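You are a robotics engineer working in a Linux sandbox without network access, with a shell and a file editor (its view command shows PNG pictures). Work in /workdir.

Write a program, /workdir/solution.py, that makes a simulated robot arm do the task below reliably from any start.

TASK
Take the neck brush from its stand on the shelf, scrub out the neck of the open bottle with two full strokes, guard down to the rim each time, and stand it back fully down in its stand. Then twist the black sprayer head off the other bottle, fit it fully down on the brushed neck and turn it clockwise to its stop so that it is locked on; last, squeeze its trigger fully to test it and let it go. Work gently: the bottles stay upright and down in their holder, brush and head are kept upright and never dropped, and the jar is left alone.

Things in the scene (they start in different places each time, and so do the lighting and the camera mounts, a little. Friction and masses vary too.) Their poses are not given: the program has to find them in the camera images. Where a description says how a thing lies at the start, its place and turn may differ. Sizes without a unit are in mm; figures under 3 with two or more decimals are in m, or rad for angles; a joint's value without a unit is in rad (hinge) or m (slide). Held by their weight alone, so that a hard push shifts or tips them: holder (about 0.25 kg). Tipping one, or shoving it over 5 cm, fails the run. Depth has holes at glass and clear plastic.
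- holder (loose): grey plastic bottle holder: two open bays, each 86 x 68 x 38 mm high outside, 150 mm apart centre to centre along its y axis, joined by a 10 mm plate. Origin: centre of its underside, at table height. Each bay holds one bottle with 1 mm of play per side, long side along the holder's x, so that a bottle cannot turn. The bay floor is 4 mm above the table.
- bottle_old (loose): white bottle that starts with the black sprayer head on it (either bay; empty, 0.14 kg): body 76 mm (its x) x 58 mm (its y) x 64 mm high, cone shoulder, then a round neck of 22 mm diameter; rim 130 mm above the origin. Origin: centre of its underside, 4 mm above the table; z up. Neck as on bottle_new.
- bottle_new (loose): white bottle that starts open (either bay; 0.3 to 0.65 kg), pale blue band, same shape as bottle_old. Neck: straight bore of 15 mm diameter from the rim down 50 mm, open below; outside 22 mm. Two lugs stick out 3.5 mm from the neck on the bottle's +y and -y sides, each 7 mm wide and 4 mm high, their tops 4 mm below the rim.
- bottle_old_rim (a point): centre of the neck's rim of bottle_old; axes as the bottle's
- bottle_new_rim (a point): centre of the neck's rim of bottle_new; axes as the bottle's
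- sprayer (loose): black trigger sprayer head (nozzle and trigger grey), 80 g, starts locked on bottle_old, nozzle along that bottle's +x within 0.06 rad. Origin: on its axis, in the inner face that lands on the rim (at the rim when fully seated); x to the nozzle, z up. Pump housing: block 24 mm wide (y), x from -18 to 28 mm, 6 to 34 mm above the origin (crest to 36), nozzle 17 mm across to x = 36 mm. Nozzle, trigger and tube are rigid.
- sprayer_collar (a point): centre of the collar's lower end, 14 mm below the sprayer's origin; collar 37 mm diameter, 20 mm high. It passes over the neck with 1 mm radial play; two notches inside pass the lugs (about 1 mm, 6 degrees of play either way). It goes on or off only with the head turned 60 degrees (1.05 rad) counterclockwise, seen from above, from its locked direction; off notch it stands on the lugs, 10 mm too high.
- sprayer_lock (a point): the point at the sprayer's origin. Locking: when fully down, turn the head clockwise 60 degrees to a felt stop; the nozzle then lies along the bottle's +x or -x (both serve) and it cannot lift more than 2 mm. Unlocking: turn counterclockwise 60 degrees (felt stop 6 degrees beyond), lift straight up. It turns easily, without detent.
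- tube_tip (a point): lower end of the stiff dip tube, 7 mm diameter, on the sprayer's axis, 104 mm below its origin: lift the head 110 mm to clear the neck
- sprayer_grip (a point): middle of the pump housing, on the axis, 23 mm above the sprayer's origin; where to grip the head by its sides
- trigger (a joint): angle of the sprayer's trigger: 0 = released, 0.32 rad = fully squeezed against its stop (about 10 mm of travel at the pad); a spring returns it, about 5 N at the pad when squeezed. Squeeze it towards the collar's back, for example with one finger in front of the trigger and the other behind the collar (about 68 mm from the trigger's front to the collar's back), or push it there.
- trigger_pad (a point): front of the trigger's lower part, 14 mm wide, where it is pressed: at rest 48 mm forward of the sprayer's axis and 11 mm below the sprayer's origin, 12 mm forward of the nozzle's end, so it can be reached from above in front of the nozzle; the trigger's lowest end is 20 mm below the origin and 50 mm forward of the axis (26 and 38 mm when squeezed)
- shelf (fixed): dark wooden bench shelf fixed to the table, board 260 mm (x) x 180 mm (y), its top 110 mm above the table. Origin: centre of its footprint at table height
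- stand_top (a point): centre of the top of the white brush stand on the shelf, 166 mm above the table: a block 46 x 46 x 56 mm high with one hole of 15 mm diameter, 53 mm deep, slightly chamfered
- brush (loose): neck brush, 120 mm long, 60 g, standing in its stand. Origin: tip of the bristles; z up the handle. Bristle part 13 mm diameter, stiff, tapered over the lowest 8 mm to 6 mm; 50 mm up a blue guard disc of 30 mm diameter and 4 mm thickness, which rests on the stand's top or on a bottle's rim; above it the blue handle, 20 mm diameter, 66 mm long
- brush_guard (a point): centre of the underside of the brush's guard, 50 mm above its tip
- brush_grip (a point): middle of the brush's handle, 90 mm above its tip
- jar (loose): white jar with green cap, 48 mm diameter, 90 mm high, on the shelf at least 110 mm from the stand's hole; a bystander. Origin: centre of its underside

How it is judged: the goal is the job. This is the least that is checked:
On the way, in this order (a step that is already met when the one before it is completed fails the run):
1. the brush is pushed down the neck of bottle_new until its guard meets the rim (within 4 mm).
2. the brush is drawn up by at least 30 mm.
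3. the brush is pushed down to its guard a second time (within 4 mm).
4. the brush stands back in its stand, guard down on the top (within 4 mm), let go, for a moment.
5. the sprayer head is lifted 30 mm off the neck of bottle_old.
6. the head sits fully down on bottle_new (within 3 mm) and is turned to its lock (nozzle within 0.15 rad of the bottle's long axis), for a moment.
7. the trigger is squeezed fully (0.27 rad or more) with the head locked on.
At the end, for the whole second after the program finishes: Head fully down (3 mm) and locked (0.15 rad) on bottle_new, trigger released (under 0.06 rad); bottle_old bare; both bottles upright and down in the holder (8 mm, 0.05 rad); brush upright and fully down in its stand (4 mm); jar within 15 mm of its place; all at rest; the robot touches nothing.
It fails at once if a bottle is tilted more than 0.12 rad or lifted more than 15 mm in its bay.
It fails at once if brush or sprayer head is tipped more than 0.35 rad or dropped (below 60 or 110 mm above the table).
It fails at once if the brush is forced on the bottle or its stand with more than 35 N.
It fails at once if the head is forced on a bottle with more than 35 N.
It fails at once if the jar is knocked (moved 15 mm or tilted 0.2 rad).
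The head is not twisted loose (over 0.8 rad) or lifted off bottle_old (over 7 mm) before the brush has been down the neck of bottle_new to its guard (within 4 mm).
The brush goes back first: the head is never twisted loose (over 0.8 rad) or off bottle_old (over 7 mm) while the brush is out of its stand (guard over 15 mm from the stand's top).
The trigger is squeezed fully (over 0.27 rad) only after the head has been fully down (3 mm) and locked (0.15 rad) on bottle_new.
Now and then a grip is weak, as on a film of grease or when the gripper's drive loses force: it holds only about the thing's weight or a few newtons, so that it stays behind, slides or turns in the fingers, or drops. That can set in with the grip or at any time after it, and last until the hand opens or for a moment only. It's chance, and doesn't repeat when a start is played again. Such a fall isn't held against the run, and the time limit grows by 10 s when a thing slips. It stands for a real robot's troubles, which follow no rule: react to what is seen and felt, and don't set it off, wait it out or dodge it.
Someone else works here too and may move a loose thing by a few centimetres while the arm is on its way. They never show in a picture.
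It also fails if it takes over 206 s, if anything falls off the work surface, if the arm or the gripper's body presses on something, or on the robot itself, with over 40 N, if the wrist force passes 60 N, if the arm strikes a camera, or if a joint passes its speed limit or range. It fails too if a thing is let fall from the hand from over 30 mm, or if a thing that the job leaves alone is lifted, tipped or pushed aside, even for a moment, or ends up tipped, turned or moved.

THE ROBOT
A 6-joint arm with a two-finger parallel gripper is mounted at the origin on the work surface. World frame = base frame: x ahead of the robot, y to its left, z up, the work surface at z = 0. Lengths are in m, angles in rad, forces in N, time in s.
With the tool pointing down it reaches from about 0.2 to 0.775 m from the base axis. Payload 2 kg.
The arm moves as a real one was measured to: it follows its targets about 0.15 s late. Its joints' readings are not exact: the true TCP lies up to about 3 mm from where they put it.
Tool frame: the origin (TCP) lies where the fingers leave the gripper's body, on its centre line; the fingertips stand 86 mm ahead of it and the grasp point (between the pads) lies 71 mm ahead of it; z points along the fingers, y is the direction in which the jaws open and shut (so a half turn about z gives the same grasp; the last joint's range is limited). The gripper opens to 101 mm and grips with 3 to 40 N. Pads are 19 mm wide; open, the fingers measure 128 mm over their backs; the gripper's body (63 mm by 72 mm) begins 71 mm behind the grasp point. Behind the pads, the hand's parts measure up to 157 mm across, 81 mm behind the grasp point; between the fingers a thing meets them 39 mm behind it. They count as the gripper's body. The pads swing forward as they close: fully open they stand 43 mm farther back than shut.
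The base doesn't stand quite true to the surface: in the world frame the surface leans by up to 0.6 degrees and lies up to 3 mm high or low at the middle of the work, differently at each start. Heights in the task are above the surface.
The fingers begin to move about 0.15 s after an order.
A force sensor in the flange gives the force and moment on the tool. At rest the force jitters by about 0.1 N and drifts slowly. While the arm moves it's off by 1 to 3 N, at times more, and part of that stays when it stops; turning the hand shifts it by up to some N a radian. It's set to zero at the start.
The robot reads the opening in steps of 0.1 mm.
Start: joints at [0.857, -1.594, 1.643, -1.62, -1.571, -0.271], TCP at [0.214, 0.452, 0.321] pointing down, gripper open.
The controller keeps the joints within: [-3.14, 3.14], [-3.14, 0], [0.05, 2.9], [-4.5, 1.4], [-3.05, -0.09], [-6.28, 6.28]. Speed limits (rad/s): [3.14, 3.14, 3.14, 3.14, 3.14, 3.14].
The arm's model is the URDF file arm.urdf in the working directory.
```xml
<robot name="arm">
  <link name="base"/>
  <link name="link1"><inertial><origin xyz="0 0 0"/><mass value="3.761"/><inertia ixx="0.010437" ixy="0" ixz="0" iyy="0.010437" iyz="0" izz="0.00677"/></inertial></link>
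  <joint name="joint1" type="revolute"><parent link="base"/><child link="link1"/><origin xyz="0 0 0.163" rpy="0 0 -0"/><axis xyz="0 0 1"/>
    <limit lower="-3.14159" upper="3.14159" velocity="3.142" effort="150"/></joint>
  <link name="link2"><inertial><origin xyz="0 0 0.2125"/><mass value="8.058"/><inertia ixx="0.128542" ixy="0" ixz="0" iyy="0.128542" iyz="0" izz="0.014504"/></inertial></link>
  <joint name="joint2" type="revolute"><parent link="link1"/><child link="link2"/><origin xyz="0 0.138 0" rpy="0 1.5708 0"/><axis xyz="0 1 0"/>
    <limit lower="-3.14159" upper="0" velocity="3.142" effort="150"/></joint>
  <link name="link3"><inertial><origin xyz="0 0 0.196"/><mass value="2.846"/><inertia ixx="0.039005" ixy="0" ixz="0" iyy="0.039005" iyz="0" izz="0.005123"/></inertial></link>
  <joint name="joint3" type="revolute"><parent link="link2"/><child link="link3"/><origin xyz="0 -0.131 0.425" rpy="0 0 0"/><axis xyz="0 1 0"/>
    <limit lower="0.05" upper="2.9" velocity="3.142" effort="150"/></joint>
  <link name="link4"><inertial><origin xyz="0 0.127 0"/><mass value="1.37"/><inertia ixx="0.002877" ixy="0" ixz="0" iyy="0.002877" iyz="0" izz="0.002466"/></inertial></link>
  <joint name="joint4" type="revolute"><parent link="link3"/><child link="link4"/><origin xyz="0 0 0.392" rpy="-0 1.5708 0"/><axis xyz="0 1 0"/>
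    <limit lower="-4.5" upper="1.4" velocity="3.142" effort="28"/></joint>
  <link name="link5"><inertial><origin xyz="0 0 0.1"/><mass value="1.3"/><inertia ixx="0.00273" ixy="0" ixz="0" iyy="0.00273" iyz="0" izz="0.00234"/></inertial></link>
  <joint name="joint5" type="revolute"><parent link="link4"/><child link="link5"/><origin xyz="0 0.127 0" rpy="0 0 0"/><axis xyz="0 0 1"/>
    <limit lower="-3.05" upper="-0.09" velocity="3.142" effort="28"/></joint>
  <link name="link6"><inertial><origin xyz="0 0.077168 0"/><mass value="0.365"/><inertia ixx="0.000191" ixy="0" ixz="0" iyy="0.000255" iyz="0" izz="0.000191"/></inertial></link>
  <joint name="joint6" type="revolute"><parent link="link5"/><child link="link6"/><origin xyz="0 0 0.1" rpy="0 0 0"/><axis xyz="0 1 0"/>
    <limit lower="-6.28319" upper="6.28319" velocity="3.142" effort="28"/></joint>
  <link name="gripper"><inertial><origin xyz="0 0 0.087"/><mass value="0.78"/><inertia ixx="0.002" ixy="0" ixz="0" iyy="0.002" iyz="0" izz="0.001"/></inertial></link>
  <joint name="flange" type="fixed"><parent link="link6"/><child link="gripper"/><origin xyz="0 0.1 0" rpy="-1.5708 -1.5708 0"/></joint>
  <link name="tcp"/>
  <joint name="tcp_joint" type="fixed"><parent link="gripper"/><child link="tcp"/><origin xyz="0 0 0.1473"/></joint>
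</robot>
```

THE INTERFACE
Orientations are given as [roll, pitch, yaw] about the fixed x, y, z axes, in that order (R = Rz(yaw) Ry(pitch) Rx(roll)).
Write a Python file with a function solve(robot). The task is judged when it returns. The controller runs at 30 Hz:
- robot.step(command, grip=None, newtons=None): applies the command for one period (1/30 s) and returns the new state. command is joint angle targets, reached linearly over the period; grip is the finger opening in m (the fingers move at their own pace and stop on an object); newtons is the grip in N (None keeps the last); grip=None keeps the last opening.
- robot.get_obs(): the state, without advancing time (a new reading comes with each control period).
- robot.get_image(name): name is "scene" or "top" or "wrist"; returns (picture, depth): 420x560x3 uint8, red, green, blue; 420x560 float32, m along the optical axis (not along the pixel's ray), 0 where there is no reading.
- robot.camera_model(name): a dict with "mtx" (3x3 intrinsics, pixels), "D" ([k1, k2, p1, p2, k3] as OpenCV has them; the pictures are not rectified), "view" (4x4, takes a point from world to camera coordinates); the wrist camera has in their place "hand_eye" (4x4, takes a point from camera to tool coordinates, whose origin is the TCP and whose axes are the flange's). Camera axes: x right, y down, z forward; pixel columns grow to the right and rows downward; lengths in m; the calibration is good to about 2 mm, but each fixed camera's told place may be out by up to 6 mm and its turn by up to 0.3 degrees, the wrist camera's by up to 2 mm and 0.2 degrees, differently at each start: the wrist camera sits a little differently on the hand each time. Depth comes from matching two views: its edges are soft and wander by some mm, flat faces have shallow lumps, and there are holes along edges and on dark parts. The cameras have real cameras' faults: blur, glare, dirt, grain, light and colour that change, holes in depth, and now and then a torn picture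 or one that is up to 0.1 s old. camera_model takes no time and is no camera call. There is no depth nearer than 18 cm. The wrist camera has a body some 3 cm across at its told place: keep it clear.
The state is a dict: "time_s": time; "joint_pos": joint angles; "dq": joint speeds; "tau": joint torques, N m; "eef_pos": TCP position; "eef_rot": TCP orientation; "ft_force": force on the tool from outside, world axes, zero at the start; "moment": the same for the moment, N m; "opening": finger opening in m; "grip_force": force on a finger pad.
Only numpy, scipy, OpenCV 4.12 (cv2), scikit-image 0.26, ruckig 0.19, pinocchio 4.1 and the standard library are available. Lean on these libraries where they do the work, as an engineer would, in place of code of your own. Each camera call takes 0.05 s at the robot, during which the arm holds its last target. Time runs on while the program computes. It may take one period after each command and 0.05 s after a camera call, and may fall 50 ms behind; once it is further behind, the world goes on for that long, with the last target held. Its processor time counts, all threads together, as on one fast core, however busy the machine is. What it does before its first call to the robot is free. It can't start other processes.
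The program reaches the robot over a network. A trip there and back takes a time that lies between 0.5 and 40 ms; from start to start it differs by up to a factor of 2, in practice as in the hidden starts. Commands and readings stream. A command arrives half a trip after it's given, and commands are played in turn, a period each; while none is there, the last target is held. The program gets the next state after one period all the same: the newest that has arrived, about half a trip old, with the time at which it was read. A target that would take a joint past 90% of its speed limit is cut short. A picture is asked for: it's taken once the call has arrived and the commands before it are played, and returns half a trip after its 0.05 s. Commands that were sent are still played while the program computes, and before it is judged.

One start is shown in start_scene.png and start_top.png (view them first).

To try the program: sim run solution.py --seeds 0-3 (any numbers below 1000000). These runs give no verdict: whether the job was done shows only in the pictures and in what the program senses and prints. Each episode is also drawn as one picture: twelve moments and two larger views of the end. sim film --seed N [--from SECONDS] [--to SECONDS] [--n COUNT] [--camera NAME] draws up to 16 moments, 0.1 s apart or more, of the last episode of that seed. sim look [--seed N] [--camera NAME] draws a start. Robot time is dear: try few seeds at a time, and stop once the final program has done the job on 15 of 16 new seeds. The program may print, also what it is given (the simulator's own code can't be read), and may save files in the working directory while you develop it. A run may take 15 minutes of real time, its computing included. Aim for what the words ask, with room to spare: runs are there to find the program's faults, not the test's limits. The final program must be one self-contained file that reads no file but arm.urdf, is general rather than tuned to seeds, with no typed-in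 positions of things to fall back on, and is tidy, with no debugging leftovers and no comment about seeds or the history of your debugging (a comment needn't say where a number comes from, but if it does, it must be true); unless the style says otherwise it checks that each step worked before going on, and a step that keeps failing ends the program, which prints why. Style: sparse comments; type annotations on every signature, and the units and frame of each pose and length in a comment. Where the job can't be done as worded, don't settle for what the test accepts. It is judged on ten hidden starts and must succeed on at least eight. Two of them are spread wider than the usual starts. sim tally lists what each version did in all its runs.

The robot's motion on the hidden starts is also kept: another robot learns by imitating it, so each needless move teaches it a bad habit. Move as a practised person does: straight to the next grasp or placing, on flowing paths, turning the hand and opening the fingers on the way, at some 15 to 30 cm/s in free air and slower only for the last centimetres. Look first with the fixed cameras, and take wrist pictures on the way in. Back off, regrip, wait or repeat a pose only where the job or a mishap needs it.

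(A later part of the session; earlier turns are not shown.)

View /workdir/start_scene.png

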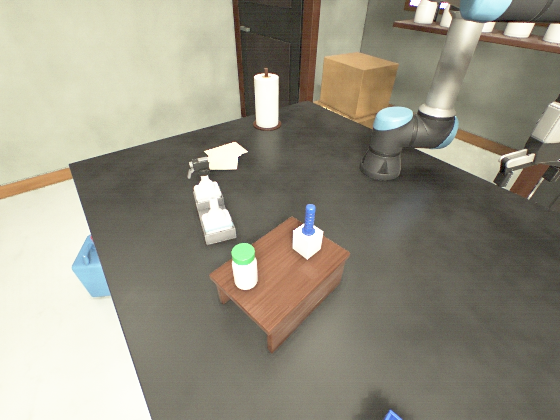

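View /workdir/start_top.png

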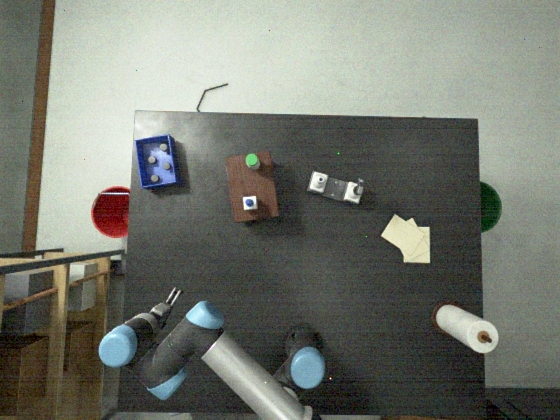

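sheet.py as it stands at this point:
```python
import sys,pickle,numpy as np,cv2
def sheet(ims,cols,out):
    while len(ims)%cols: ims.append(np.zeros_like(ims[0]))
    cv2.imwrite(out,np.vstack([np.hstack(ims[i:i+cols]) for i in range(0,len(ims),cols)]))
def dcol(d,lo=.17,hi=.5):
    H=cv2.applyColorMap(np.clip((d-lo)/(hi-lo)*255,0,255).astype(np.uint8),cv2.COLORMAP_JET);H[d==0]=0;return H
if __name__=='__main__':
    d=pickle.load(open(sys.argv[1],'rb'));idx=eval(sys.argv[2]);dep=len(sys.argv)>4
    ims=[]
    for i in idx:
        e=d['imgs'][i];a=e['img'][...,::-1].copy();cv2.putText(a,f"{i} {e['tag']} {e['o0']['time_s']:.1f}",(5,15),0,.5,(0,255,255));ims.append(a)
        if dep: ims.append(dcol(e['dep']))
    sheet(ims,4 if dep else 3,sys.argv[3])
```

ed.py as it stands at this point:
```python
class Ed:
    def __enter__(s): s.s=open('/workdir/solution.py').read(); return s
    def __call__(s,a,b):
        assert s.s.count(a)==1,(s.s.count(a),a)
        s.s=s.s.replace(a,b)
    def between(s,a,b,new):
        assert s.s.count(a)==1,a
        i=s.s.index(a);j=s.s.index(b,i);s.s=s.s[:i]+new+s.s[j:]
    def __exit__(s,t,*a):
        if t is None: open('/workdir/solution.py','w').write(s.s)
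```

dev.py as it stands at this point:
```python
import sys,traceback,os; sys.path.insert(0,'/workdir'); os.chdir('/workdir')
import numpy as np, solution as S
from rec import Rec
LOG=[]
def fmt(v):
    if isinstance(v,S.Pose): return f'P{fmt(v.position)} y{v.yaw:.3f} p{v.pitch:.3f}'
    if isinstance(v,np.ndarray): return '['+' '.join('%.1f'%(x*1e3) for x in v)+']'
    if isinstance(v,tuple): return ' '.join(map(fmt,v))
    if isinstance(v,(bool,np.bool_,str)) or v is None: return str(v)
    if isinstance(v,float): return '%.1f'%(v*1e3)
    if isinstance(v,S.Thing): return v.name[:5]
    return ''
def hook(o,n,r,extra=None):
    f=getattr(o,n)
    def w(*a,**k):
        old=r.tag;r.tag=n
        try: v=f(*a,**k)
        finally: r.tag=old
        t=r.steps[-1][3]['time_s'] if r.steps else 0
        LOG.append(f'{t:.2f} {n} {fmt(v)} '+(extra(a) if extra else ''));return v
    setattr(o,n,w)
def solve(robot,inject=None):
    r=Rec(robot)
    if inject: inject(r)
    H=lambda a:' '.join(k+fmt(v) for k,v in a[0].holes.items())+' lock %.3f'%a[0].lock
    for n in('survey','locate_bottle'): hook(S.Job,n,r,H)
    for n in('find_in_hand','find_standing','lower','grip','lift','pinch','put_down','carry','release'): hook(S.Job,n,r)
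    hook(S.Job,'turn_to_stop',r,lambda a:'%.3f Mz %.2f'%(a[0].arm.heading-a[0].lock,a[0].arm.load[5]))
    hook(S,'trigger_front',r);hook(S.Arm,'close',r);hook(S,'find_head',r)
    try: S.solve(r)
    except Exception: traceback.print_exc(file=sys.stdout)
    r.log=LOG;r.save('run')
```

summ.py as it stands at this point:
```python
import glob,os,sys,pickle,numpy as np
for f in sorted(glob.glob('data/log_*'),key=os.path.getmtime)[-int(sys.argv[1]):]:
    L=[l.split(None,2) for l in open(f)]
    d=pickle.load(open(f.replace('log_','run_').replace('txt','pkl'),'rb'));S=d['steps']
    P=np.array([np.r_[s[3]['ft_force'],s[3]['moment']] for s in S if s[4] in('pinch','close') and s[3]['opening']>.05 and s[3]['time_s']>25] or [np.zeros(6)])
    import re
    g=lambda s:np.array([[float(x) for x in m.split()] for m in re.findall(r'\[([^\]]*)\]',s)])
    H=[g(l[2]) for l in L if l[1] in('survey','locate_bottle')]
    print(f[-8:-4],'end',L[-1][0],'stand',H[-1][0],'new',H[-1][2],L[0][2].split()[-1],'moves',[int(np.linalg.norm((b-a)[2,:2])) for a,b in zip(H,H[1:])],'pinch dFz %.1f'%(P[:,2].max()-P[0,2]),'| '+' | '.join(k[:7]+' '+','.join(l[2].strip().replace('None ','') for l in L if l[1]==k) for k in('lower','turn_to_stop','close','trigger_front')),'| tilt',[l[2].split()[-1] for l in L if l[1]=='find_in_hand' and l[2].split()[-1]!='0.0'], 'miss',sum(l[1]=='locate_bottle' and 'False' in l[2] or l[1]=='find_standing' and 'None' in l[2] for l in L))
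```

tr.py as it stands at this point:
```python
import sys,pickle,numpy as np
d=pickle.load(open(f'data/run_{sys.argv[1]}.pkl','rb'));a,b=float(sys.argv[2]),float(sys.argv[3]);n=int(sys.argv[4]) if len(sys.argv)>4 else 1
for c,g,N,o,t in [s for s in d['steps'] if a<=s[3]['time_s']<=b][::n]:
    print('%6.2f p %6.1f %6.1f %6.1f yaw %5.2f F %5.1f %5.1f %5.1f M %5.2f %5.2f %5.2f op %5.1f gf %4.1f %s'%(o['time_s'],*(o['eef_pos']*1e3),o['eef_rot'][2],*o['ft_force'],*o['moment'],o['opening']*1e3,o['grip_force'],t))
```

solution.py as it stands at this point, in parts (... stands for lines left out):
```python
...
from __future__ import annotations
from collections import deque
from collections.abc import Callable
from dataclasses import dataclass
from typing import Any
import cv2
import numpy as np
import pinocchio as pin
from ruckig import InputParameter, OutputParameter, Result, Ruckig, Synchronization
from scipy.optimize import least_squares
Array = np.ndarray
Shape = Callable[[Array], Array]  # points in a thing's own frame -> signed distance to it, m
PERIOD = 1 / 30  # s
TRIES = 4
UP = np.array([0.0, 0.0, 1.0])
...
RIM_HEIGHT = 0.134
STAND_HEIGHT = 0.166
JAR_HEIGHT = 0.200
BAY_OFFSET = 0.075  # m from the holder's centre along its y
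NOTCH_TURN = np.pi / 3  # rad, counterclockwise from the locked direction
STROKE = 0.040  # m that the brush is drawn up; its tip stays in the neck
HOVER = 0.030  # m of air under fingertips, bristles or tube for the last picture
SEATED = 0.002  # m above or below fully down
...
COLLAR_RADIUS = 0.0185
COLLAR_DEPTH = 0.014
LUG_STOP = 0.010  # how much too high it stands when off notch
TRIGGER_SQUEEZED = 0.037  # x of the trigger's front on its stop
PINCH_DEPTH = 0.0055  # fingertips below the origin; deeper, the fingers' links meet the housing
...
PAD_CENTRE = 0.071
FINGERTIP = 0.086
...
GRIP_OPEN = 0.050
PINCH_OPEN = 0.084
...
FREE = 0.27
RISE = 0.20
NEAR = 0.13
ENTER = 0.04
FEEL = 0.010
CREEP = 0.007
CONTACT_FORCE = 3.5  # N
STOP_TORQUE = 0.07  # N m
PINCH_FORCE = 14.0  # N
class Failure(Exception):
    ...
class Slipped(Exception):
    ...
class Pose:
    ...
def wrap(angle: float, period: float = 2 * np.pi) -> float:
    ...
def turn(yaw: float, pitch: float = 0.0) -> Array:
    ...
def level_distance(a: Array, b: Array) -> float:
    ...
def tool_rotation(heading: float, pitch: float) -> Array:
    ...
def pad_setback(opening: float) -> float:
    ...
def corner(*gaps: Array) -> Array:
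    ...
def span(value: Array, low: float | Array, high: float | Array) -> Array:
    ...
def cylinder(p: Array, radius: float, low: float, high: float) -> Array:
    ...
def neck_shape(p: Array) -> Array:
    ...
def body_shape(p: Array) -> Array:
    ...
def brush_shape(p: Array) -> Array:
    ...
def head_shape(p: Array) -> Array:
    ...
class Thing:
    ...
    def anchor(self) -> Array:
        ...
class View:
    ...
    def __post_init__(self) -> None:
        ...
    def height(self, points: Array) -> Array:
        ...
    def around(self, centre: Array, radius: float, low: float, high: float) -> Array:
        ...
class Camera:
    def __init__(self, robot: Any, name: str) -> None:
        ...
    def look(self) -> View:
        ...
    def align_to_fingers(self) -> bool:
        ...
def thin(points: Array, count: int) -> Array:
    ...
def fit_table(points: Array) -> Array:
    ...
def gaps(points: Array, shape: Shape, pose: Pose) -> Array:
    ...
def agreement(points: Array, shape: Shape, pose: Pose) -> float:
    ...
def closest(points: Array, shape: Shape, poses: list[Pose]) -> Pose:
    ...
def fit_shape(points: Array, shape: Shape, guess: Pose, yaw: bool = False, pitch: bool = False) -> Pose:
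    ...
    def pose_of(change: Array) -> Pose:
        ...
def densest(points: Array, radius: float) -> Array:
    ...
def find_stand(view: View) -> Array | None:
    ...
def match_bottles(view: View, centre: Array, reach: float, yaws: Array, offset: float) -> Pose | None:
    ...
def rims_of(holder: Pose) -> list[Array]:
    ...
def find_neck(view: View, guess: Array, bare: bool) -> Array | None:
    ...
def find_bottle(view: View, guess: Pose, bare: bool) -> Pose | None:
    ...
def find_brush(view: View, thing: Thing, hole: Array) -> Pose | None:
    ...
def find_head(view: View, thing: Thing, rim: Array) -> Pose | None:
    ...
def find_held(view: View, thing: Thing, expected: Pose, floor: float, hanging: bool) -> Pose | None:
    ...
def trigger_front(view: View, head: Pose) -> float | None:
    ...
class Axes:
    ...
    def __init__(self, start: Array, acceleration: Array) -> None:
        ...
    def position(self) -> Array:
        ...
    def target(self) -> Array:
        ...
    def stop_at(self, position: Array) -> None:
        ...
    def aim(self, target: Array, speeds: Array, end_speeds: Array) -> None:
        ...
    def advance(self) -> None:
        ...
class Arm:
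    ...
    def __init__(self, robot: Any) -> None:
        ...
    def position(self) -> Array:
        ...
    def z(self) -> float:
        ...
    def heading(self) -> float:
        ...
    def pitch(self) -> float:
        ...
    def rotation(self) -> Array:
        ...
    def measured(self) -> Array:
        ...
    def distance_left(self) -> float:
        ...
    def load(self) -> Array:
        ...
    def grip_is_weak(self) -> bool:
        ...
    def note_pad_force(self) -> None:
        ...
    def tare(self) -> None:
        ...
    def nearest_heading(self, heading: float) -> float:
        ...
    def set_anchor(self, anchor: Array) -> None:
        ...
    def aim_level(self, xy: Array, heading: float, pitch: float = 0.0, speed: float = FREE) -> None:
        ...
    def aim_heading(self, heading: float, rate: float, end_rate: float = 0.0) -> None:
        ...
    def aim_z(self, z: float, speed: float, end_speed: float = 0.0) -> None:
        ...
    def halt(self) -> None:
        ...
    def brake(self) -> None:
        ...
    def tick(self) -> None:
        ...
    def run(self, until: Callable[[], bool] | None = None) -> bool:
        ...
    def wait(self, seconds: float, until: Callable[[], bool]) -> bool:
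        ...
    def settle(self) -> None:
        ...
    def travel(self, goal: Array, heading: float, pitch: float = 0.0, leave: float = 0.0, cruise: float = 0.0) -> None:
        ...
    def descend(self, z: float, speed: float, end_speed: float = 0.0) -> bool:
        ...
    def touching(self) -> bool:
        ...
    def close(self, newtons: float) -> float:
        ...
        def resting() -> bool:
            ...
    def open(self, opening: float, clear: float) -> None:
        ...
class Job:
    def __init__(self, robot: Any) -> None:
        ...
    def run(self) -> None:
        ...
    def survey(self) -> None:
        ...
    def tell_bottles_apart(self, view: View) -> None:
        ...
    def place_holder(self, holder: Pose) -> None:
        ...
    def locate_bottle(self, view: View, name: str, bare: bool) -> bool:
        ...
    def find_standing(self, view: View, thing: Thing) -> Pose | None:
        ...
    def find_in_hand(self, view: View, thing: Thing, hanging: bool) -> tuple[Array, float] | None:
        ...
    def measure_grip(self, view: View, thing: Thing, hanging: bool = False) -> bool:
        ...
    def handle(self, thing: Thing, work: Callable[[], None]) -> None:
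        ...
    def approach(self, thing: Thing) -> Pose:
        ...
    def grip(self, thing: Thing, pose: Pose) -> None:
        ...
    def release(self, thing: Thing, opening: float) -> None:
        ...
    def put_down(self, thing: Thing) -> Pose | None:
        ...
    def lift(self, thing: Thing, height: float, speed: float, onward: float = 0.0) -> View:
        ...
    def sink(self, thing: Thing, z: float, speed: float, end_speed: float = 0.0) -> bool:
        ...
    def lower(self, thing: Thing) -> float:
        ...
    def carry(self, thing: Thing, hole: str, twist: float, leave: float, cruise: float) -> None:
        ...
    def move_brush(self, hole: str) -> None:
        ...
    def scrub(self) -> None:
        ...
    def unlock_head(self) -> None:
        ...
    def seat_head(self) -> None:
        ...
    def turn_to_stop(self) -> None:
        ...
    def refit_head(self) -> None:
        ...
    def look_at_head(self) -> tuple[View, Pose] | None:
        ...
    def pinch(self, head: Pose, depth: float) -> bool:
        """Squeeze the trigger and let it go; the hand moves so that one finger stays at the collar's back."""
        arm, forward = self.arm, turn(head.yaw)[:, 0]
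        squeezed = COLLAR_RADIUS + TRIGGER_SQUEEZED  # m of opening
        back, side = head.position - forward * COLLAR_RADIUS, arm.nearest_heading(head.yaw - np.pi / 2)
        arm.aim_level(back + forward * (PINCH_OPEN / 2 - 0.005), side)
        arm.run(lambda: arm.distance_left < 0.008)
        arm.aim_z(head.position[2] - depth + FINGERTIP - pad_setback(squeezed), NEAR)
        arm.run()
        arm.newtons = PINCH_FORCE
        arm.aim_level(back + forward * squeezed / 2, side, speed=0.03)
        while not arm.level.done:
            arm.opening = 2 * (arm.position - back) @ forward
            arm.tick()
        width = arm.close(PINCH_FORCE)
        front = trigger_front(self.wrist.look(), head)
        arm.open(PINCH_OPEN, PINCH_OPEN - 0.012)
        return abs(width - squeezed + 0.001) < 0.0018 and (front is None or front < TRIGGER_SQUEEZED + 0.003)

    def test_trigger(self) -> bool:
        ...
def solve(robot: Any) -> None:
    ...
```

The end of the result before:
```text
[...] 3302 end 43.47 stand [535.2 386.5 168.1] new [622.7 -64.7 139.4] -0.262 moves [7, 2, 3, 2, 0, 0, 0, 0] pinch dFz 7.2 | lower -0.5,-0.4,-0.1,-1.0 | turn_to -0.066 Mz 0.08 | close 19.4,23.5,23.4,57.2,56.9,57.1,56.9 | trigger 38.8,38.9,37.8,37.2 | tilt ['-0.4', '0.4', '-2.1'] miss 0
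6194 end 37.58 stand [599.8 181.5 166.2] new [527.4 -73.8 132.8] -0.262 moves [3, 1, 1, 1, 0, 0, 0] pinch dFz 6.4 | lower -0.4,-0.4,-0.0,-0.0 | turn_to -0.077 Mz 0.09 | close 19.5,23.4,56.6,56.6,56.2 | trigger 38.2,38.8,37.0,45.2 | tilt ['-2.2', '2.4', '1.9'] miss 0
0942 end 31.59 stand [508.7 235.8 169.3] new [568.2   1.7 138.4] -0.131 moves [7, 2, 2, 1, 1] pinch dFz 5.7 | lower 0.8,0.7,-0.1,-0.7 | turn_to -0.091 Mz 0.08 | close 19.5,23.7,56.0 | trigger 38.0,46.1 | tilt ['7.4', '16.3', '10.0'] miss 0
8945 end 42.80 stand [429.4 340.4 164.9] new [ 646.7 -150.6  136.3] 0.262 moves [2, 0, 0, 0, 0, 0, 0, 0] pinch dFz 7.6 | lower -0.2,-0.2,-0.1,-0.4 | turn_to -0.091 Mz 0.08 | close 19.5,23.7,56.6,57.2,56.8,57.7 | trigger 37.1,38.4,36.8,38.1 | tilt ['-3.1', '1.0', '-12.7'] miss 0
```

```bash
cd /workdir; python3 - <<'E'
import pickle,numpy as np
for f in('2500','2376','9124'):
    d=pickle.load(open(f'data/run_{f}.pkl','rb'));S=[s for s in d['steps'] if s[3]['time_s']>28];p=None
    for s in S:
        o=s[3]
        if o['opening']>.07: z=o
        elif .05<o['opening']<.066 and s[4] in('pinch','close') and s[1]<.08:
            print(f,'%.2f z %.1f op %.1f gf %.1f dF'%(o['time_s'],o['eef_pos'][2]*1e3,o['opening']*1e3,o['grip_force']),np.round(o['ft_force']-z['ft_force'],1),np.round(o['moment']-z['moment'],2))
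    print()
E
python3 - <<'E'
import pickle,cv2,numpy as np
from sheet import sheet
ims=[]
for f in('2500','2376'):
    d=pickle.load(open(f'/workdir/data/run_{f}.pkl','rb'))
    for e in [e for e in d['imgs'] if e['tag']=='pinch'][:3]: ims.append(cv2.resize(cv2.normalize(e['img'][170:360,180:410,::-1],None,0,255,cv2.NORM_MINMAX),None,fx=2.5,fy=2.5,interpolation=cv2.INTER_CUBIC))
sheet(ims,3,'/workdir/v2.png')
E
sim film --seed 3 --from 31.9 --to 32.6 --n 4 --camera wrist
```

View /workdir/v2.png

```text
2500 31.78 z 203.8 op 65.0 gf 0.0 dF [-0.1 -0.3 -0.2] [-0.01  0.    0.01]
2500 31.82 z 203.8 op 62.9 gf 0.0 dF [-0.3 -0.3  0.1] [ 0.01  0.02 -0.  ]
2500 31.85 z 203.9 op 60.9 gf 1.9 dF [ 1.5 -0.5  0.8] [ 0.02 -0.49  0.02]
2500 31.88 z 204.0 op 59.3 gf 8.3 dF [-1.8  0.2  5.2] [ 0.08  0.59 -0.03]
2500 31.92 z 204.1 op 58.3 gf 11.9 dF [-2.2  0.4  4.2] [ 0.12  0.93 -0.01]
2500 31.95 z 204.1 op 58.0 gf 11.9 dF [-2.1  0.3  4.9] [0.14 0.95 0.02]
2500 31.98 z 204.1 op 57.7 gf 11.9 dF [-2.2  0.6  4.9] [ 0.15  0.95 -0.  ]
2500 32.02 z 204.1 op 57.7 gf 11.8 dF [-2.5  0.7  4.7] [0.14 0.96 0.01]
2500 34.63 z 206.0 op 65.0 gf 0.0 dF [-0.8 -0.4 -0.2] [-0.03  0.03 -0.02]
2500 34.67 z 206.0 op 62.9 gf 0.0 dF [-0.8 -0.4  0.4] [-0.01  0.05  0.  ]
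2500 34.70 z 206.0 op 60.9 gf 0.4 dF [-0.2 -0.5  0.2] [-0.04 -0.13  0.01]
2500 34.73 z 206.1 op 59.2 gf 8.1 dF [-2.1 -0.4  4.5] [ 0.1   0.54 -0.02]
2500 34.77 z 206.2 op 58.3 gf 12.6 dF [-1.7 -0.6  2.9] [-0.08  0.31  0.01]
2500 34.80 z 206.2 op 57.8 gf 12.6 dF [-2.5 -0.2  2.8] [-0.02  0.52 -0.01]
2500 34.83 z 206.2 op 57.7 gf 12.5 dF [-2.2 -0.4  3. ] [-0.01  0.54 -0.02]
2500 34.87 z 206.2 op 57.7 gf 12.5 dF [-2.  -0.5  3.2] [-0.    0.53  0.  ]
2500 37.52 z 201.8 op 65.0 gf 0.0 dF [ 0.6 -0.1 -0.1] [0.02 0.03 0.  ]
2500 37.55 z 201.9 op 62.9 gf 0.0 dF [ 0.6 -0.5 -0.8] [ 0.03  0.05 -0.  ]
2500 37.58 z 202.0 op 61.1 gf 5.9 dF [-1.2  0.5  3.8] [ 0.11  0.5  -0.02]
2500 37.62 z 202.1 op 59.5 gf 10.6 dF [-1.2 -0.3  4.3] [ 0.06  0.57 -0.02]
2500 37.65 z 202.2 op 57.8 gf 11.1 dF [-1.7  0.1  5.3] [ 0.14  0.91 -0.01]
2500 37.68 z 202.2 op 57.2 gf 11.9 dF [-2.3  0.1  4.6] [ 0.11  0.99 -0.01]
2500 37.72 z 202.2 op 56.9 gf 11.8 dF [-2.8 -0.1  5.1] [ 0.15  1.06 -0.01]
2500 37.75 z 202.2 op 56.8 gf 11.7 dF [-2.8  0.2  4.8] [ 0.18  1.05 -0.01]
2500 37.78 z 202.2 op 56.8 gf 11.7 dF [-2.6  0.2  5.2] [ 0.18  1.05 -0.01]
2500 40.46 z 204.0 op 65.0 gf 0.0 dF [ 0.7 -0.   0.4] [ 0.02  0.02 -0.01]
2500 40.49 z 204.0 op 62.9 gf 0.0 dF [0.8 0.  0.2] [ 0.02  0.03 -0.02]
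2500 40.52 z 204.0 op 60.9 gf 3.5 dF [0.3 0.1 3.4] [ 0.09  0.06 -0.02]
2500 40.56 z 204.2 op 59.5 gf 10.9 dF [-0.9 -0.3  4.8] [-0.    0.42 -0.02]
2500 40.59 z 204.3 op 58.6 gf 11.9 dF [-2.2  0.2  4.7] [ 0.08  0.85 -0.01]
2500 40.62 z 204.3 op 58.4 gf 11.9 dF [-2.   0.6  4.7] [ 0.11  0.87 -0.01]
2500 40.66 z 204.3 op 58.3 gf 11.9 dF [-1.3  0.5  4.9] [ 0.1   0.86 -0.02]

2376 30.53 z 203.1 op 64.5 gf 0.0 dF [0.2 0.5 0.2] [0.02 0.02 0.03]
2376 30.57 z 203.1 op 62.6 gf 0.2 dF [ 0.9 -0.2  0.3] [-0.07 -0.16  0.02]
2376 30.60 z 203.2 op 60.8 gf 4.6 dF [-0.8  0.7  3.5] [0.14 0.42 0.03]
2376 30.63 z 203.4 op 59.0 gf 8.9 dF [-0.7  0.6  4. ] [0.16 0.43 0.02]
2376 30.67 z 203.5 op 57.8 gf 11.6 dF [-2.4  0.9  6.2] [ 0.39  0.88 -0.01]
2376 30.70 z 203.5 op 57.2 gf 11.9 dF [-2.   0.5  4.8] [0.26 0.8  0.02]
2376 30.73 z 203.5 op 56.6 gf 12.2 dF [-2.2  0.7  4.5] [0.3  0.89 0.02]
2376 30.77 z 203.5 op 56.3 gf 12.4 dF [-2.5  0.3  4.6] [0.3  0.89 0.03]
2376 30.80 z 203.5 op 56.3 gf 12.3 dF [-1.5  0.5  4.4] [0.24 0.66 0.01]
2376 33.37 z 205.3 op 64.5 gf 0.0 dF [0.2 0.2 0.3] [0.03 0.04 0.  ]
2376 33.40 z 205.3 op 62.6 gf 0.0 dF [0.1 0.4 0. ] [ 0.05  0.03 -0.  ]
2376 33.43 z 205.3 op 60.8 gf 4.0 dF [-0.3  0.   3.2] [0.09 0.19 0.  ]
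2376 33.47 z 205.5 op 59.2 gf 10.1 dF [-0.8  0.2  3.2] [ 0.12  0.35 -0.02]
2376 33.50 z 205.6 op 58.3 gf 11.9 dF [-2.   1.1  4.4] [ 0.29  0.79 -0.01]
2376 33.53 z 205.6 op 58.1 gf 11.9 dF [-1.7  1.1  4.4] [ 0.33  0.8  -0.01]
2376 33.57 z 205.5 op 58.0 gf 11.9 dF [-2.   0.8  4.4] [ 0.34  0.78 -0.01]
2376 36.10 z 201.4 op 64.5 gf 0.0 dF [-0.1 -0.8  0.1] [0.01 0.02 0.01]
2376 36.13 z 201.4 op 62.6 gf 1.8 dF [ 1.1 -0.4  0.8] [-0.04 -0.13  0.  ]
2376 36.17 z 201.7 op 60.9 gf 6.5 dF [-1.   0.4  3.1] [ 0.16  0.3  -0.01]
2376 36.20 z 201.8 op 59.2 gf 8.8 dF [-1.1  0.7  4.2] [ 0.16  0.52 -0.02]
2376 36.23 z 201.8 op 57.5 gf 10.7 dF [-1.6  0.7  4.9] [ 0.29  0.75 -0.01]
2376 36.27 z 201.8 op 56.5 gf 11.2 dF [-2.   0.5  3.8] [ 0.18  0.86 -0.01]
2376 36.30 z 201.8 op 56.3 gf 12.3 dF [-1.5  0.3  4.4] [0.12 0.68 0.02]
2376 36.33 z 201.8 op 56.3 gf 12.3 dF [-1.2  0.1  4. ] [ 0.09  0.55 -0.  ]
2376 38.92 z 203.3 op 64.5 gf 0.0 dF [ 0.8 -0.2 -0.4] [0.01 0.03 0.01]
2376 38.96 z 203.4 op 62.6 gf 0.1 dF [ 0.1 -0.1  0.3] [ 0.01  0.01 -0.  ]
2376 38.99 z 203.5 op 60.8 gf 5.6 dF [-0.6 -0.5  2.9] [ 0.11  0.31 -0.02]
2376 39.02 z 203.7 op 59.2 gf 9.6 dF [-0.7  0.   3.4] [0.16 0.43 0.  ]
2376 39.06 z 203.7 op 58.1 gf 11.7 dF [-2.1  0.3  5.6] [ 0.38  0.87 -0.02]
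2376 39.09 z 203.8 op 57.7 gf 11.7 dF [-2.1  0.2  5.6] [ 0.38  0.87 -0.01]
2376 39.12 z 203.8 op 57.2 gf 11.7 dF [-1.6  0.5  5.2] [ 0.38  0.81 -0.  ]
2376 39.16 z 203.7 op 57.2 gf 11.7 dF [-2.   0.7  4.9] [ 0.38  0.82 -0.01]
2376 39.19 z 203.7 op 56.9 gf 11.9 dF [-1.9  0.7  5. ] [ 0.33  0.84 -0.01]

9124 32.65 z 206.2 op 64.8 gf 0.0 dF [ 0.2 -0.1  0.6] [-0.    0.05  0.01]
9124 32.68 z 206.1 op 62.9 gf 0.3 dF [ 1.3 -0.4  0.3] [-0.09 -0.22  0.01]
9124 32.72 z 206.3 op 60.9 gf 2.5 dF [2.2 0.2 0.6] [ 0.02 -0.64  0.03]
9124 32.75 z 206.3 op 59.2 gf 5.2 dF [-1.1  0.5  5.9] [0.19 0.5  0.01]
9124 32.78 z 206.4 op 57.5 gf 8.9 dF [-0.5 -0.   5.3] [ 0.13  0.45 -0.  ]
9124 32.82 z 206.5 op 56.6 gf 10.8 dF [-1.8  0.3  4.4] [0.23 0.78 0.03]
9124 32.85 z 206.4 op 56.2 gf 10.7 dF [-1.7  0.3  4.3] [0.19 0.78 0.02]
9124 32.88 z 206.4 op 55.4 gf 12.1 dF [-1.9  0.3  5. ] [0.23 0.8  0.01]
9124 32.92 z 206.4 op 55.1 gf 13.9 dF [-1.   0.2  4.9] [0.06 0.52 0.02]
9124 32.95 z 206.4 op 55.1 gf 13.8 dF [-0.8 -0.3  4.4] [0.04 0.44 0.04]

picture: /workdir/pics/part_4_3.png
```

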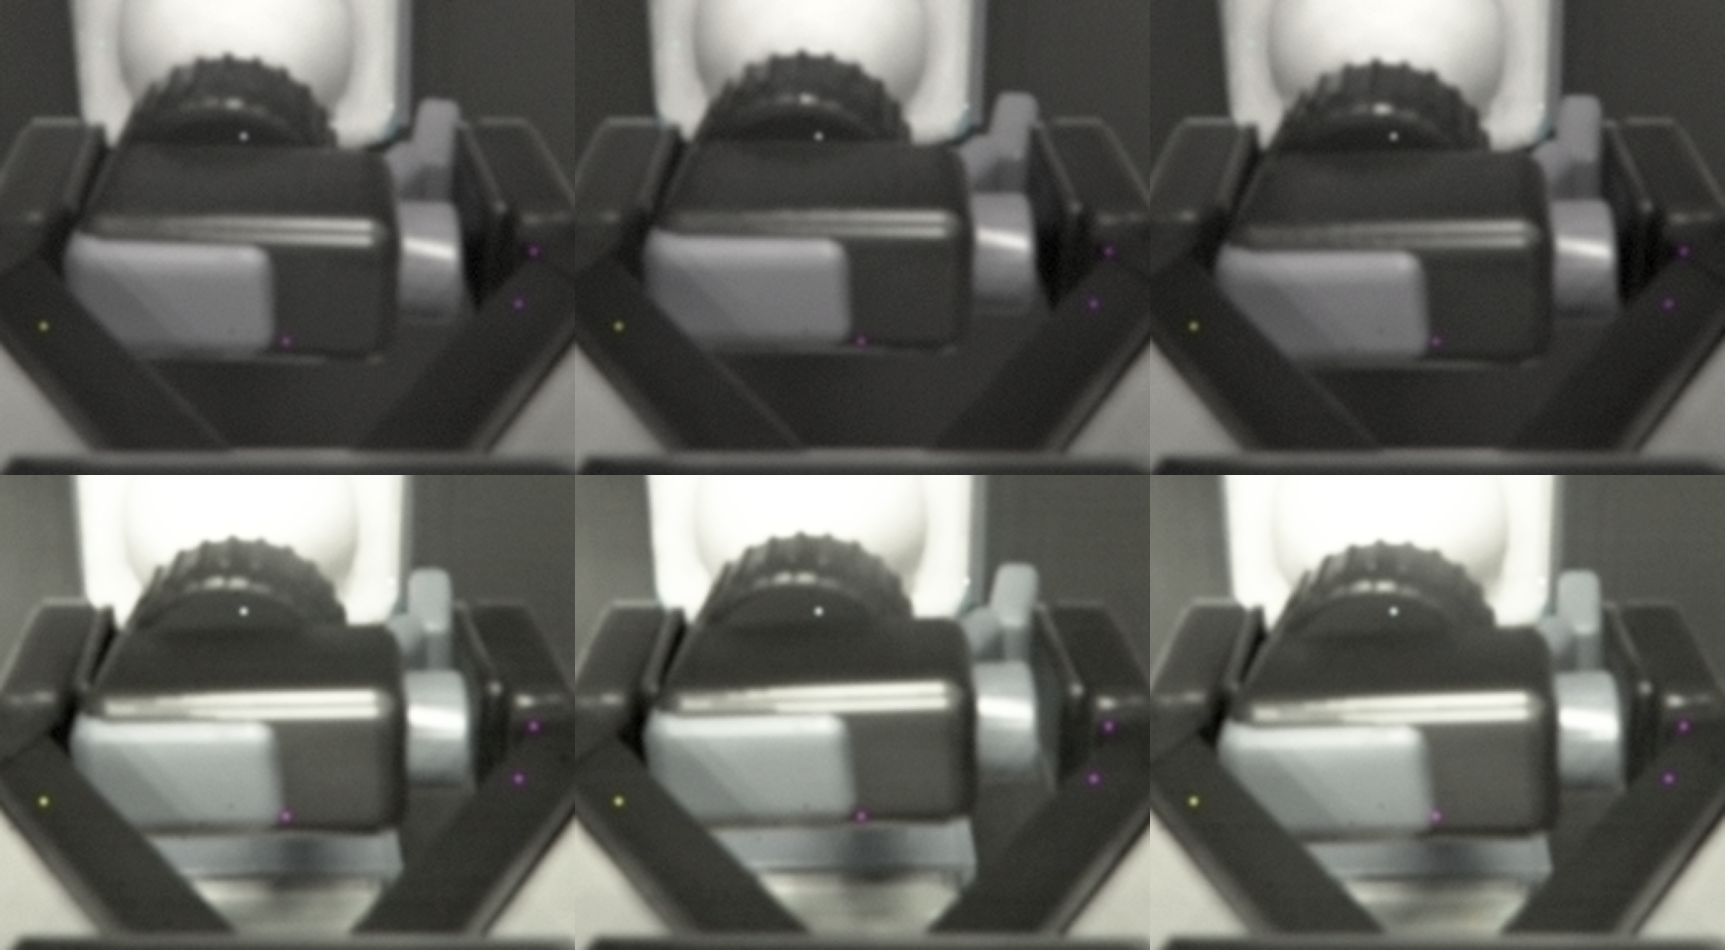

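```bash
cd /workdir; python3 - <<'E'
from ed import Ed
with Ed() as R:
    R("PINCH_DEPTH = 0.0055  # fingertips below the origin; deeper, the fingers' links meet the housing","PINCH_DEPTH = 0.011  # fingertips below the origin, level with the trigger's pad")
    R('PINCH_FORCE = 14.0','PINCH_FORCE = 22.0')
    R('(0.0, -0.002, 0.002, 0.0)','(0.0, 0.0, 0.002, -0.002)')
E
(sim run dev.py --seeds 3-3 & sim run dev.py --seeds 11-12 ; sim run dev.py --seeds 14-14; wait) | grep -v drawn; python3 summ.py 4;  python3 - <<'E'
import pickle,cv2,numpy as np
from sheet import sheet
ims=[]
for f in('2500','2376','3302','8945'):
    d=pickle.load(open(f'/workdir/data/run_{f}.pkl','rb'))
    for e in [e for e in d['imgs'] if e['tag']=='pinch'][:1]: ims.append(cv2.resize(cv2.normalize(e['img'][170:360,180:410,::-1],None,0,255,cv2.NORM_MINMAX),None,fx=2.5,fy=2.5,interpolation=cv2.INTER_CUBIC))
    for s in d['steps']:
        o=s[3]
        if o['opening']>.07: z=o
        elif o['time_s']>28 and .05<o['opening']<.064 and s[4] in('pinch','close') and s[1]<.08:
            print(f,'%.2f z %.1f op %.1f gf %.1f dF'%(o['time_s'],o['eef_pos'][2]*1e3,o['opening']*1e3,o['grip_force']),np.round(o['ft_force']-z['ft_force'],1),np.round(o['moment']-z['moment'],2))
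sheet(ims,2,'/workdir/v2.png')
E
```

View /workdir/v2.png

```text
seed 11: ran (33.61 s, 0.12 s of it while the program computed)
  peaks (forces smoothed over 0.04 s; joint_speed as a share of its limit): {'wrist_N': 8.15, 'joint_speed': 0.63}
  printed:
    Done: neck scrubbed, head locked on the new bottle, trigger tested.
    saved 2376
seed 12: ran (35.78 s, 0.12 s of it while the program computed)
  peaks (forces smoothed over 0.04 s; joint_speed as a share of its limit): {'wrist_N': 9.42, 'joint_speed': 0.57}
  printed:
    Done: neck scrubbed, head locked on the new bottle, trigger tested.
    saved 3302
2 run
seed 3: ran (37.28 s, 0.24 s of it while the program computed)
  peaks (forces smoothed over 0.04 s; joint_speed as a share of its limit): {'wrist_N': 7.57, 'joint_speed': 0.61}
  printed:
    The brush slipped: it has shifted in the fingers
    Done: neck scrubbed, head locked on the new bottle, trigger tested.
    saved 2500
1 run
seed 14: ran (35.42 s, 0.18 s of it while the program computed)
  peaks (forces smoothed over 0.04 s; joint_speed as a share of its limit): {'wrist_N': 9.96, 'joint_speed': 0.57}
  printed:
    Done: neck scrubbed, head locked on the new bottle, trigger tested.
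    saved 8945
1 run
2376 end 32.17 stand [479.7 228.  162.7] new [630.3 -39.8 132.7] -0.262 moves [9, 1, 0, 1, 0] pinch dFz 4.5 | lower -0.6,-0.5,-0.2,-0.9 | turn_to -0.072 Mz 0.08 | close 19.5,23.5,55.6 | trigger 36.8,45.4 | tilt ['1.1', '4.5', '4.1'] miss 0
3302 end 34.33 stand [535.2 386.5 168.1] new [623.3 -65.1 139.4] -0.262 moves [8, 2, 2, 2, 0] pinch dFz 8.4 | lower -0.4,-0.4,-0.0,-1.0 | turn_to -0.111 Mz 0.07 | close 19.4,23.5,55.7 | trigger 36.7,45.8 | tilt ['-4.6', '-4.8', '-7.0'] miss 0
2500 end 35.80 stand [440.4 291.4 165.1] new [ 547.  -153.2  134. ] 0.000 moves [5, 2, 2, 1, 1] pinch dFz 6.8 | lower -0.3,-0.3,-0.1,-0.8 | turn_to -0.106 Mz 0.08 | close 19.5,19.4,23.7,55.6 | trigger 36.7,45.4 | tilt ['-0.2', '-16.8', '0.8'] miss 0
8945 end 33.94 stand [429.4 340.3 164.9] new [ 646.8 -151.1  136.8] 0.262 moves [2, 1, 1, 0, 0] pinch dFz 7.3 | lower -0.2,-0.2,-0.0,-0.5 | turn_to -0.081 Mz 0.08 | close 19.4,23.5,55.9 | trigger 36.7,45.6 | tilt ['0.6', '-0.1', '-6.3'] miss 0
2500 34.19 z 198.3 op 62.9 gf 1.7 dF [1.3 0.9 1.7] [ 0.15 -0.3   0.04]
2500 34.23 z 198.4 op 61.1 gf 4.0 dF [-0.8  0.6  3.4] [0.12 0.28 0.03]
2500 34.26 z 198.5 op 59.3 gf 7.8 dF [-1.3  0.4  4.1] [0.03 0.51 0.02]
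2500 34.29 z 198.5 op 57.7 gf 10.2 dF [-3.3  0.6  4.3] [0.1  1.08 0.02]
2500 34.33 z 198.5 op 56.6 gf 10.4 dF [-3.1  0.2  4. ] [-0.07  1.2   0.05]
2500 34.36 z 198.5 op 56.2 gf 11.3 dF [-3.4  0.3  4.6] [-0.03  1.19  0.05]
2500 34.39 z 198.5 op 55.6 gf 19.3 dF [-4.5  0.3  7.3] [0.06 1.38 0.04]
2500 34.42 z 198.6 op 55.6 gf 19.5 dF [-4.3  0.8  6.2] [0.03 1.3  0.03]
2500 34.46 z 198.6 op 55.6 gf 19.5 dF [-4.   0.7  6.3] [0.02 1.24 0.04]
2376 30.60 z 197.7 op 62.7 gf 2.6 dF [0.5 0.3 2. ] [-0.01  0.01  0.02]
2376 30.63 z 197.9 op 60.8 gf 5.5 dF [-0.3  0.5  2.8] [0.14 0.29 0.  ]
2376 30.67 z 197.9 op 59.0 gf 7.0 dF [-1.4  0.3  3. ] [ 0.17  0.44 -0.01]
2376 30.70 z 198.0 op 57.4 gf 7.8 dF [-0.8  0.3  2.8] [0.14 0.38 0.01]
2376 30.73 z 197.9 op 56.3 gf 9.2 dF [-0.5 -0.   2.5] [0.07 0.31 0.02]
2376 30.77 z 198.0 op 56.2 gf 11.6 dF [-0.5 -0.3  3.1] [0.08 0.25 0.01]
2376 30.80 z 198.0 op 55.6 gf 19.3 dF [-1.3 -0.   4.2] [0.06 0.55 0.01]
2376 30.83 z 198.0 op 55.6 gf 19.3 dF [-0.6 -0.   4.4] [0.03 0.42 0.01]
2376 30.87 z 198.1 op 55.6 gf 19.3 dF [-1.  -0.3  4. ] [0.01 0.37 0.01]
3302 32.75 z 204.4 op 62.9 gf 1.7 dF [-0.5  0.5  1.3] [ 0.09 -0.06  0.03]
3302 32.78 z 204.4 op 60.9 gf 3.6 dF [ 0.8 -0.4 -0.3] [ 0.06 -0.43  0.03]
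3302 32.82 z 204.5 op 59.2 gf 7.2 dF [-2.4 -0.   5.6] [0.26 0.78 0.01]
3302 32.85 z 204.7 op 57.7 gf 10.3 dF [-3.7  1.4  5.9] [0.43 1.13 0.01]
3302 32.88 z 204.8 op 56.6 gf 10.6 dF [-4.1  1.1  5.9] [ 0.43  1.3  -0.  ]
3302 32.92 z 204.8 op 56.2 gf 11.0 dF [-3.8  1.4  6. ] [0.46 1.2  0.  ]
3302 32.95 z 204.8 op 55.7 gf 18.5 dF [-4.6  1.3  8. ] [ 0.49  1.38 -0.  ]
3302 32.98 z 204.9 op 55.7 gf 18.7 dF [-4.4  1.3  6.9] [0.48 1.3  0.01]
3302 33.02 z 204.9 op 55.7 gf 18.7 dF [-4.2  1.   6.8] [0.47 1.24 0.02]
8945 32.36 z 201.5 op 62.9 gf 2.2 dF [1.  1.7 0. ] [ 0.27 -0.53  0.  ]
8945 32.39 z 201.6 op 61.1 gf 3.4 dF [-0.1  1.8  3.9] [ 0.17 -0.08 -0.01]
8945 32.42 z 201.8 op 59.3 gf 7.6 dF [-2.8  0.7  6.5] [-0.03  0.89 -0.01]
8945 32.46 z 202.0 op 57.7 gf 9.4 dF [-4.2  0.5  6.7] [-0.04  1.2   0.01]
8945 32.49 z 202.0 op 56.6 gf 9.7 dF [-4.6 -0.4  7. ] [-0.33  1.32  0.01]
8945 32.52 z 202.1 op 56.2 gf 12.3 dF [-4.8  0.4  7. ] [-0.17  1.33 -0.02]
8945 32.56 z 202.1 op 55.9 gf 18.7 dF [-4.7  0.   8. ] [-0.12  1.4   0.01]
8945 32.59 z 202.2 op 55.9 gf 18.8 dF [-4.5  0.3  7.7] [-0.13  1.36 -0.02]
```

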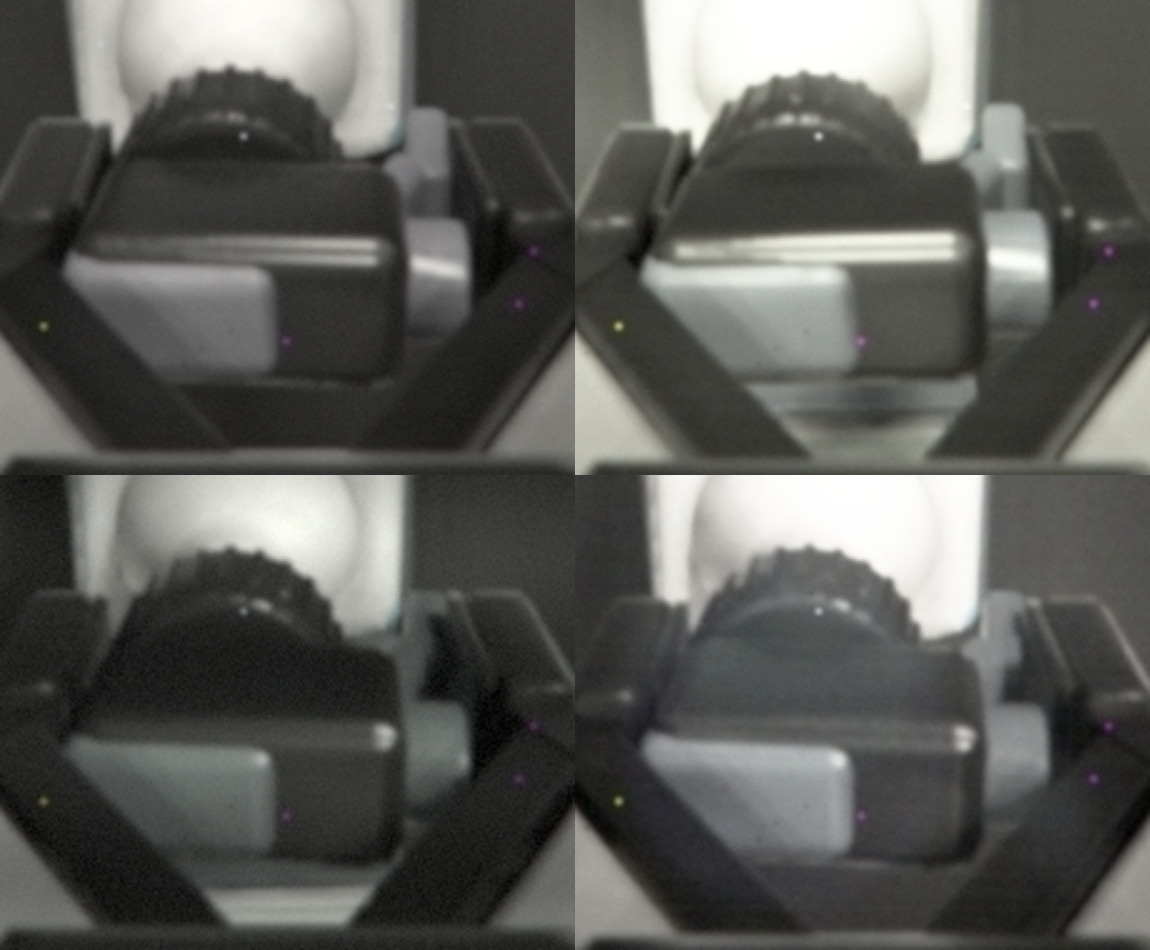

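```bash
cd /workdir; python3 - <<'E'
from ed import Ed
with Ed() as R:
    R('''        width = arm.close(PINCH_FORCE)
''','''        on_stop = abs(arm.close(PINCH_FORCE) - squeezed) < 0.0014 and arm.state["grip_force"] > 0.7 * PINCH_FORCE
''')
    R('''return abs(width - squeezed + 0.001) < 0.0018 and (''','''return on_stop and (''')
E
cat > plot.py <<'E'
import pickle,sys,numpy as np,cv2
d=pickle.load(open(f'data/run_{sys.argv[1]}.pkl','rb'));S=d['steps']
t=np.array([s[3]['time_s'] for s in S]);P=np.array([s[3]['eef_pos'] for s in S]);Y=np.unwrap([s[3]['eef_rot'][2] for s in S]);op=np.array([s[3]['opening'] for s in S])
k=np.r_[True,np.diff(t)>1e-4];t,P,Y,op=t[k],P[k],Y[k],op[k]
v=np.linalg.norm(np.gradient(P,t,axis=0),axis=1);w=abs(np.gradient(Y,t));vo=abs(np.gradient(op,t))
a=np.full((1000,1900,3),255,np.uint8);sx=1880/t[-1]
def L(x,y,c): cv2.polylines(a,[np.c_[x,y].astype(np.int32)],False,c,1,cv2.LINE_AA)
for s in range(int(t[-1])+1): cv2.line(a,(int(s*sx),0),(int(s*sx),600),(225,)*3);cv2.putText(a,str(s),(int(s*sx),612),0,.4,0)
for y in(0,.1,.2,.3): cv2.line(a,(0,int(590-y*1000)),(1900,int(590-y*1000)),(200,)*3)
L(t*sx,590-v*1000,(200,0,0));L(t*sx,590-w*100,(0,150,0));L(t*sx,260-(P[:,2]-.19)*1200,(0,0,200));L(t*sx,260-op*1000,(150,0,150))
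for e in d['imgs']: cv2.circle(a,(int(e['o1']['time_s']*sx),280),4,(0,128,255),-1)
L(950-(P[:,1]-.1)*1800,990-(P[:,2]-.19)*1800,(0,0,0));cv2.imwrite('v.png',a)
still=(v<.004)&(w<.05)&(vo<.01);print('still s',(np.gradient(t)*still).sum(),'of',t[-1],'path',np.linalg.norm(np.diff(P,axis=0),axis=1).sum())
E
python3 plot.py 8945
```

View /workdir/v.png

```text
still s 2.5583000000000014 of 33.9417 path 3.0165930302865416
```

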